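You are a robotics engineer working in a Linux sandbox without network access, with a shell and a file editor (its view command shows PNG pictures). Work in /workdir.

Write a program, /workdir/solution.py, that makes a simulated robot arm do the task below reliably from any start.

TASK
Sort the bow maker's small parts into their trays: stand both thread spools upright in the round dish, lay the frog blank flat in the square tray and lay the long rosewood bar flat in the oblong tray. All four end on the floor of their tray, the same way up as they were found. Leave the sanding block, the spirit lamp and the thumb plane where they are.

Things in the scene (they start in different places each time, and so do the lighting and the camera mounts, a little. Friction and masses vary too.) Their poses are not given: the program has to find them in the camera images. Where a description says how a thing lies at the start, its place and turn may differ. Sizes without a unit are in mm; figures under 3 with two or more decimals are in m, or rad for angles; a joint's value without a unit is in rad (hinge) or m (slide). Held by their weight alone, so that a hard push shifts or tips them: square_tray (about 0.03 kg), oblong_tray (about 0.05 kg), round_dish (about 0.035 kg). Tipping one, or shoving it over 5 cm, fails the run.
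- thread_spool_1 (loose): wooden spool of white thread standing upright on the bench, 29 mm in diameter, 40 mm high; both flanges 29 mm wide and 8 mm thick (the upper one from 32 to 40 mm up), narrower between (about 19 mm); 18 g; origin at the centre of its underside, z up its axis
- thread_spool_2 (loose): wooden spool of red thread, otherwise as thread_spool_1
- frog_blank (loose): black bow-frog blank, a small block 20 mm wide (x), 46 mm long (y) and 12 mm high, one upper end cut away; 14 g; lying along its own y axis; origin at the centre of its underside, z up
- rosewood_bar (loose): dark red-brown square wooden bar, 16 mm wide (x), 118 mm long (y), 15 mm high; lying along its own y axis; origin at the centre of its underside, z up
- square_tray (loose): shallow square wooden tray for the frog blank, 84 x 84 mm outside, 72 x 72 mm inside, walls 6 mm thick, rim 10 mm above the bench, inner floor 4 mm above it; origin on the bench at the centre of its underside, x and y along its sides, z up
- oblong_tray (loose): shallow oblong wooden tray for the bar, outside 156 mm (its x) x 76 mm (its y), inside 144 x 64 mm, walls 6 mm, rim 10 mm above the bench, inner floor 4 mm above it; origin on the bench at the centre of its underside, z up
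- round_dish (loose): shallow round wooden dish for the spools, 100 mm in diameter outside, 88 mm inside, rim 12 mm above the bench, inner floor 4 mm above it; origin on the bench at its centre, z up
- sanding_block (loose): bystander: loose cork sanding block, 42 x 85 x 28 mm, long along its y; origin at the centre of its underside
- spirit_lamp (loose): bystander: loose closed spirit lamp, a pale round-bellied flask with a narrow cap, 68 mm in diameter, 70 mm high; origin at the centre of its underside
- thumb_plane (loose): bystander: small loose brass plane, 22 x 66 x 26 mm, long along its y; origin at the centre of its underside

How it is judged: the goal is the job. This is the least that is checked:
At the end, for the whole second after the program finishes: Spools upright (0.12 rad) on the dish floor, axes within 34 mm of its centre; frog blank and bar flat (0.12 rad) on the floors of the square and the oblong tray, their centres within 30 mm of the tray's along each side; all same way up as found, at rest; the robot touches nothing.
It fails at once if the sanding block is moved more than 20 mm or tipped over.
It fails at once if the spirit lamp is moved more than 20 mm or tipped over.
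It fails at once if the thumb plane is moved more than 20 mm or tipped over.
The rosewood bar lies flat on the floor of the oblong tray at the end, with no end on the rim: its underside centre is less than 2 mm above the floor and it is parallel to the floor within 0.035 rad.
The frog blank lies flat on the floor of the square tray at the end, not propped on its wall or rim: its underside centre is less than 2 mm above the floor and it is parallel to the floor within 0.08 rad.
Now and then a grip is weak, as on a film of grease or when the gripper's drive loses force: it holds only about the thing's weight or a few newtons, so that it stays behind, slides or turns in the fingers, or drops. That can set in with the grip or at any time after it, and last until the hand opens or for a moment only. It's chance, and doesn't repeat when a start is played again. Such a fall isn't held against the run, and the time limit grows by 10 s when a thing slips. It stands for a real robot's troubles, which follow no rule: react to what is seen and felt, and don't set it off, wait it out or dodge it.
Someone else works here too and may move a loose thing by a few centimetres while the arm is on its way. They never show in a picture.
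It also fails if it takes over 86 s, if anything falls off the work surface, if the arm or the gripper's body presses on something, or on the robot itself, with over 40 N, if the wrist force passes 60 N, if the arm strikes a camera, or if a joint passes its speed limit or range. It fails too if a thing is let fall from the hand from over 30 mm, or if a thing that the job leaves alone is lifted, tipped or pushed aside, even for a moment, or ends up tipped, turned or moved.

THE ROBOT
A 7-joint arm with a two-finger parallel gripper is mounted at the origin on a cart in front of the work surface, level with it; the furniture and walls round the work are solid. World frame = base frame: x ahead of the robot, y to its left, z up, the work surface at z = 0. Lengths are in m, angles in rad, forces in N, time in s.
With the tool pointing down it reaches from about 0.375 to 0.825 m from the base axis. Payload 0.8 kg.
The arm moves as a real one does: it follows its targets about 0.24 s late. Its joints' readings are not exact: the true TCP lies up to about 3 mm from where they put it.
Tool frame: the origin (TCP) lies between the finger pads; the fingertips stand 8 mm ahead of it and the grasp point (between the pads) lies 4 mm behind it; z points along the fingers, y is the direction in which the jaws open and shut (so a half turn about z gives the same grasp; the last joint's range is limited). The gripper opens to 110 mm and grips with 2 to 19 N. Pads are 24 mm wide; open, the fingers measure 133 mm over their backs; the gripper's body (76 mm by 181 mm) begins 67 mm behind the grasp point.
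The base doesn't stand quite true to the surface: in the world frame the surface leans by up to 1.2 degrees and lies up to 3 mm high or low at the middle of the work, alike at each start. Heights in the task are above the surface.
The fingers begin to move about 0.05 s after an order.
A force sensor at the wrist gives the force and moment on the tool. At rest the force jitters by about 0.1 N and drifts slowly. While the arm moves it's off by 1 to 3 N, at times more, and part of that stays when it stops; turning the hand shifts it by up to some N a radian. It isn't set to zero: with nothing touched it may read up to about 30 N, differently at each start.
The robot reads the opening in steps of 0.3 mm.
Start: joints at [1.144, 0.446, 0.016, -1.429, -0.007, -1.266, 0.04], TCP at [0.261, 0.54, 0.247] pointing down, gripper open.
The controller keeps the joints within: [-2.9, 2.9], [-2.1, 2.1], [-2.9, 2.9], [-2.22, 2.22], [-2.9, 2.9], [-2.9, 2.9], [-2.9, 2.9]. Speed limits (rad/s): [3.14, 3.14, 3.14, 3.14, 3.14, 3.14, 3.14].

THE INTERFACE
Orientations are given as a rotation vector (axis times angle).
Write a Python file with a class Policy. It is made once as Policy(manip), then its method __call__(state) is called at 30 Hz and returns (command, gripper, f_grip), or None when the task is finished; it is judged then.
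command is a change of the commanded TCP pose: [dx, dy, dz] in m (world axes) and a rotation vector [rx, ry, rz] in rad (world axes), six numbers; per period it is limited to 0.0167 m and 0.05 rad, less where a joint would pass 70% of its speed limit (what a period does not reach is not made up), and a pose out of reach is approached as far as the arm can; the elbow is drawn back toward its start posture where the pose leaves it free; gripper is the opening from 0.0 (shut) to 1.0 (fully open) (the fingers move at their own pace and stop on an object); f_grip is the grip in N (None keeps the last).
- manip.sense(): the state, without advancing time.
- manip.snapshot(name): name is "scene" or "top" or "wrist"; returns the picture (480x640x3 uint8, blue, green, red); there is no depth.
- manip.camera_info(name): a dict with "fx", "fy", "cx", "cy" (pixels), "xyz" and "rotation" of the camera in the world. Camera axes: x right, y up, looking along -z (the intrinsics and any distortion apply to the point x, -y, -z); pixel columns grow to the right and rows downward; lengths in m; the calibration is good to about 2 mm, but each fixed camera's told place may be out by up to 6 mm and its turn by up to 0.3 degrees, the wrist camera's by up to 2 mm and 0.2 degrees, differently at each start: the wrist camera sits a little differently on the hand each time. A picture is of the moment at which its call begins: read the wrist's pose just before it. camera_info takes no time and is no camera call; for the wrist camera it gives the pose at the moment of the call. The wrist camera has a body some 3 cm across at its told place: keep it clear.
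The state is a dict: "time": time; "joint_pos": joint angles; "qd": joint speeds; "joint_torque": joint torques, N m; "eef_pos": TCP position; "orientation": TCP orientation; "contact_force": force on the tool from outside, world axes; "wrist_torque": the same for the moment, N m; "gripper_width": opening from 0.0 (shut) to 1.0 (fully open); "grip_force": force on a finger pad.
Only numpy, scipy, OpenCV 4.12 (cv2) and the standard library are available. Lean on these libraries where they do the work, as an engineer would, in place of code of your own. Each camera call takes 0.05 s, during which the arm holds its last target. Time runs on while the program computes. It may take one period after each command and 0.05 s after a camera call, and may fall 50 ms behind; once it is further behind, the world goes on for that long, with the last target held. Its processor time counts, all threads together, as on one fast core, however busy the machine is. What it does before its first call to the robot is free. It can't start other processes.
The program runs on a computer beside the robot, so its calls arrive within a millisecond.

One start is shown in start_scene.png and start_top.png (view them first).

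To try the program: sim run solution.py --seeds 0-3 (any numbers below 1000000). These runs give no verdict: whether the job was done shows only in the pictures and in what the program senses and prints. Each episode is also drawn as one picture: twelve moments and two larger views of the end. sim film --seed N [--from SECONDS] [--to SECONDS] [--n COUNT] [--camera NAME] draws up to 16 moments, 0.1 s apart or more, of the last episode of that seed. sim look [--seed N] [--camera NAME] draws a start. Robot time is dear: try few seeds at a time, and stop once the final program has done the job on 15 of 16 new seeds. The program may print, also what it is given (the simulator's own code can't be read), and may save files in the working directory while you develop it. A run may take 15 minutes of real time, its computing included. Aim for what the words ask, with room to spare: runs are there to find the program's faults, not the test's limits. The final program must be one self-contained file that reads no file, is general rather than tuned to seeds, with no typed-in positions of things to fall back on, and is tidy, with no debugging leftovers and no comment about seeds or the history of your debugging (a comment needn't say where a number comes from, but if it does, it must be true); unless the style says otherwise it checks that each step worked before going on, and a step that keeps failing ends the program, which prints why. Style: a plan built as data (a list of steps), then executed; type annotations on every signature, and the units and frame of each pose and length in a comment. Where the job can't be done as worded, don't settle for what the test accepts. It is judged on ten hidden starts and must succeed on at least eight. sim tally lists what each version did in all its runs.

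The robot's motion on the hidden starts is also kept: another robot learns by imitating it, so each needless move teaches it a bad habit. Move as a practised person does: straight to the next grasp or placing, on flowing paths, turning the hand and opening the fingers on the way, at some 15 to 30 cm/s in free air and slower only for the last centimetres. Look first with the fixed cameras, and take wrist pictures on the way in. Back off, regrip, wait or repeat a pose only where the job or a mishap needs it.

View /workdir/start_scene.png

View /workdir/start_top.png

```bash
cd /workdir; ls -la; sim --help; sim run --help; sim look --help; sim film --help; nproc; python3 -V
```

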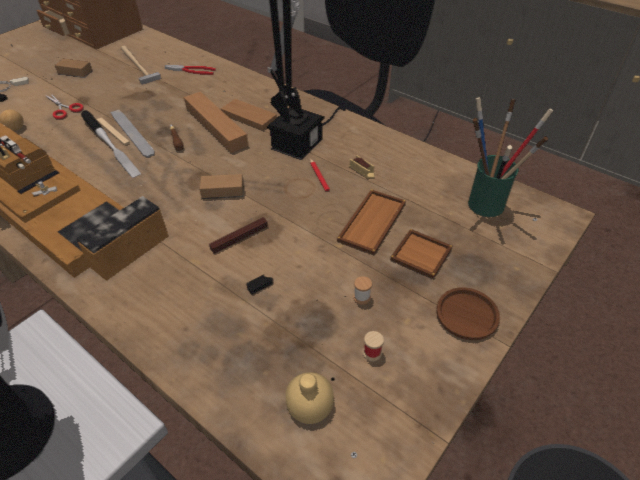

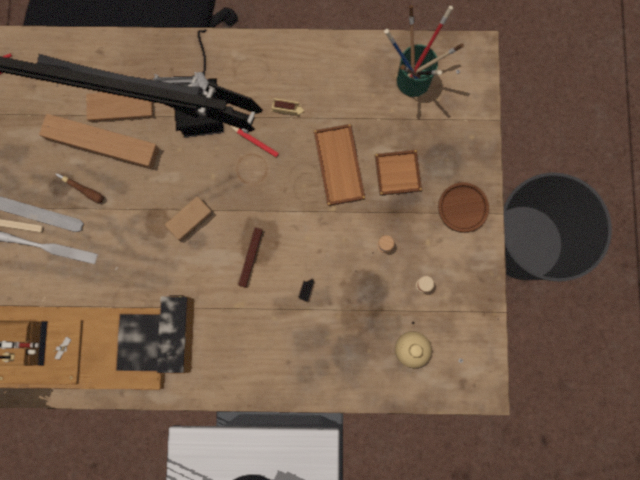

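```text
total 924
drwxr-xr-x  3 agent agent   4096 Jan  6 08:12 .
drwxr-xr-x 23 root  root    4096 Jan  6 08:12 ..
drwxr-xr-x  2 agent agent   4096 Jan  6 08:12 pics
-rw-r--r--  1 agent agent 479246 Jan  1  1970 start_scene.png
-rw-r--r--  1 agent agent 448572 Jan  1  1970 start_top.png
usage: sim [-h] {run,look,film,tally} ...

positional arguments:
  {run,look,film,tally}

options:
  -h, --help            show this help message and exit
usage: sim run [-h] [--seeds SEEDS] [--film] program

positional arguments:
  program

options:
  -h, --help     show this help message and exit
  --seeds SEEDS
  --film
usage: sim look [-h] [--seed SEED] [--camera CAMERA]

options:
  -h, --help       show this help message and exit
  --seed SEED
  --camera CAMERA
usage: sim film [-h] [--seed SEED] [--from START] [--to STOP] [--n N]
                [--camera CAMERA]

options:
  -h, --help       show this help message and exit
  --seed SEED
  --from START
  --to STOP
  --n N
  --camera CAMERA
4
Python 3.13.15
```

```bash
cd /workdir; mkdir -p d; cat > probe.py <<'E'
import numpy as np, cv2, pickle, glob
class Policy:
    def __init__(s, m): s.m=m
    def __call__(s, st):
        n=len(glob.glob('d/start_*.pkl'))
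        d={'st':st}
        for c in ('top','scene','wrist'):
            d[c]=(s.m.camera_info(c), s.m.snapshot(c))
            print(c,d[c][0])
        print(st)
        pickle.dump(d,open(f'd/start_{n}.pkl','wb'))
        return None
E
sim run probe.py --seeds 0-1; sim look --seed 2; ls pics d
```

```text
seed 0: ran (1.45 s)
  peaks (forces smoothed over 0.04 s; joint_speed as a share of its limit): {'wrist_N': 0.02, 'joint_speed': 0.0}
  printed:
    top {'fx': 684.3060048355985, 'fy': 684.3060048355985, 'cx': 327.8373131573817, 'cy': 226.5961953362248, 'xyz': array([ 0.31881646, -0.12841572,  1.33292766]), 'rotation': array([ 0.13596423, -0.13028454, -1.56435421])}
    scene {'fx': 509.3765509477958, 'fy': 509.3765509477958, 'cx': 316.22864253390367, 'cy': 245.4839554610952, 'xyz': array([ 0.03786022, -0.54576998,  0.67532852]), 'rotation': array([ 0.72066359, -0.32795163, -0.86170847])}
    wrist {'fx': 482.0701056214465, 'fy': 482.0701056214465, 'cx': 315.1784501889931, 'cy': 234.78729406603887, 'xyz': array([0.27432744, 0.61261144, 0.38911887]), 'rotation': array([-0.26963309,  0.06237227, -0.44787977])}
    {'time': 0.0, 'joint_pos': array([ 1.14417036,  0.44684466,  0.01567404, -1.43009362, -0.00683483,
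           -1.2662145 ,  0.04041824]), 'qd': array([-0.00145132, -0.00063846, -0.00153836, -0.00057418,  0.00106709,
            0.00434276, -0.00027136]), 'joint_torque': array([ 2.18473235e-01, -1.71181541e+01, -4.67960682e-01,  6.89846919e+00,
           -3.12200326e-01, -2.04249976e-02,  1.46444587e-02]), 'eef_pos': array([0.26120911, 0.53978183, 0.24576196]), 'orientation': array([ 2.66123222e+00,  1.66836041e+00, -2.17714374e-03]), 'contact_force': array([  7.94262381,  15.35200099, -25.72010455]), 'wrist_torque': array([ 0.35117969, -0.45723096, -0.16689673]), 'grip_force': 0.0, 'gripper_width': 1.001356518572469}
seed 1: ran (1.45 s)
  peaks (forces smoothed over 0.04 s; joint_speed as a share of its limit): {'wrist_N': 0.02, 'joint_speed': 0.0}
  printed:
    top {'fx': 684.3060048355985, 'fy': 684.3060048355985, 'cx': 327.8373131573817, 'cy': 226.5961953362248, 'xyz': array([ 0.31866334, -0.13908113,  1.3283814 ]), 'rotation': array([ 0.11441216, -0.11391977, -1.58705879])}
    scene {'fx': 509.3765509477958, 'fy': 509.3765509477958, 'cx': 316.22864253390367, 'cy': 245.4839554610952, 'xyz': array([ 0.05398677, -0.52740102,  0.67835285]), 'rotation': array([ 0.72461545, -0.34831445, -0.84320791])}
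    wrist {'fx': 482.0701056214465, 'fy': 482.0701056214465, 'cx': 315.1784501889931, 'cy': 234.78729406603887, 'xyz': array([0.27432714, 0.61261158, 0.38911726]), 'rotation': array([-0.26963309,  0.06237227, -0.44787977])}
    {'time': 0.0, 'joint_pos': array([ 1.14418203,  0.44685535,  0.01565777, -1.43010523, -0.00683153,
           -1.26618364,  0.04039518]), 'qd': array([-1.22314069e-03, -5.89756199e-05,  1.43864687e-03,  7.75706301e-04,
            1.26295746e-03,  3.15834391e-03,  1.75684474e-04]), 'joint_torque': array([ 2.20590286e-01, -1.71024012e+01, -4.60387701e-01,  6.91722122e+00,
           -2.98167866e-01, -1.43747904e-02,  1.43978110e-02]), 'eef_pos': array([0.26121103, 0.53978434, 0.24575139]), 'orientation': array([ 2.66121774e+00,  1.66838680e+00, -2.16294393e-03]), 'contact_force': array([  2.31000361, -14.57399548,  -6.63061705]), 'wrist_torque': array([-0.15092797,  0.05308179, -0.19019667]), 'grip_force': 0.0, 'gripper_width': 1.001356518572469}
2 run
picture: /workdir/pics/look_1.png
d:
start_0.pkl

pics:
look_1.png
```

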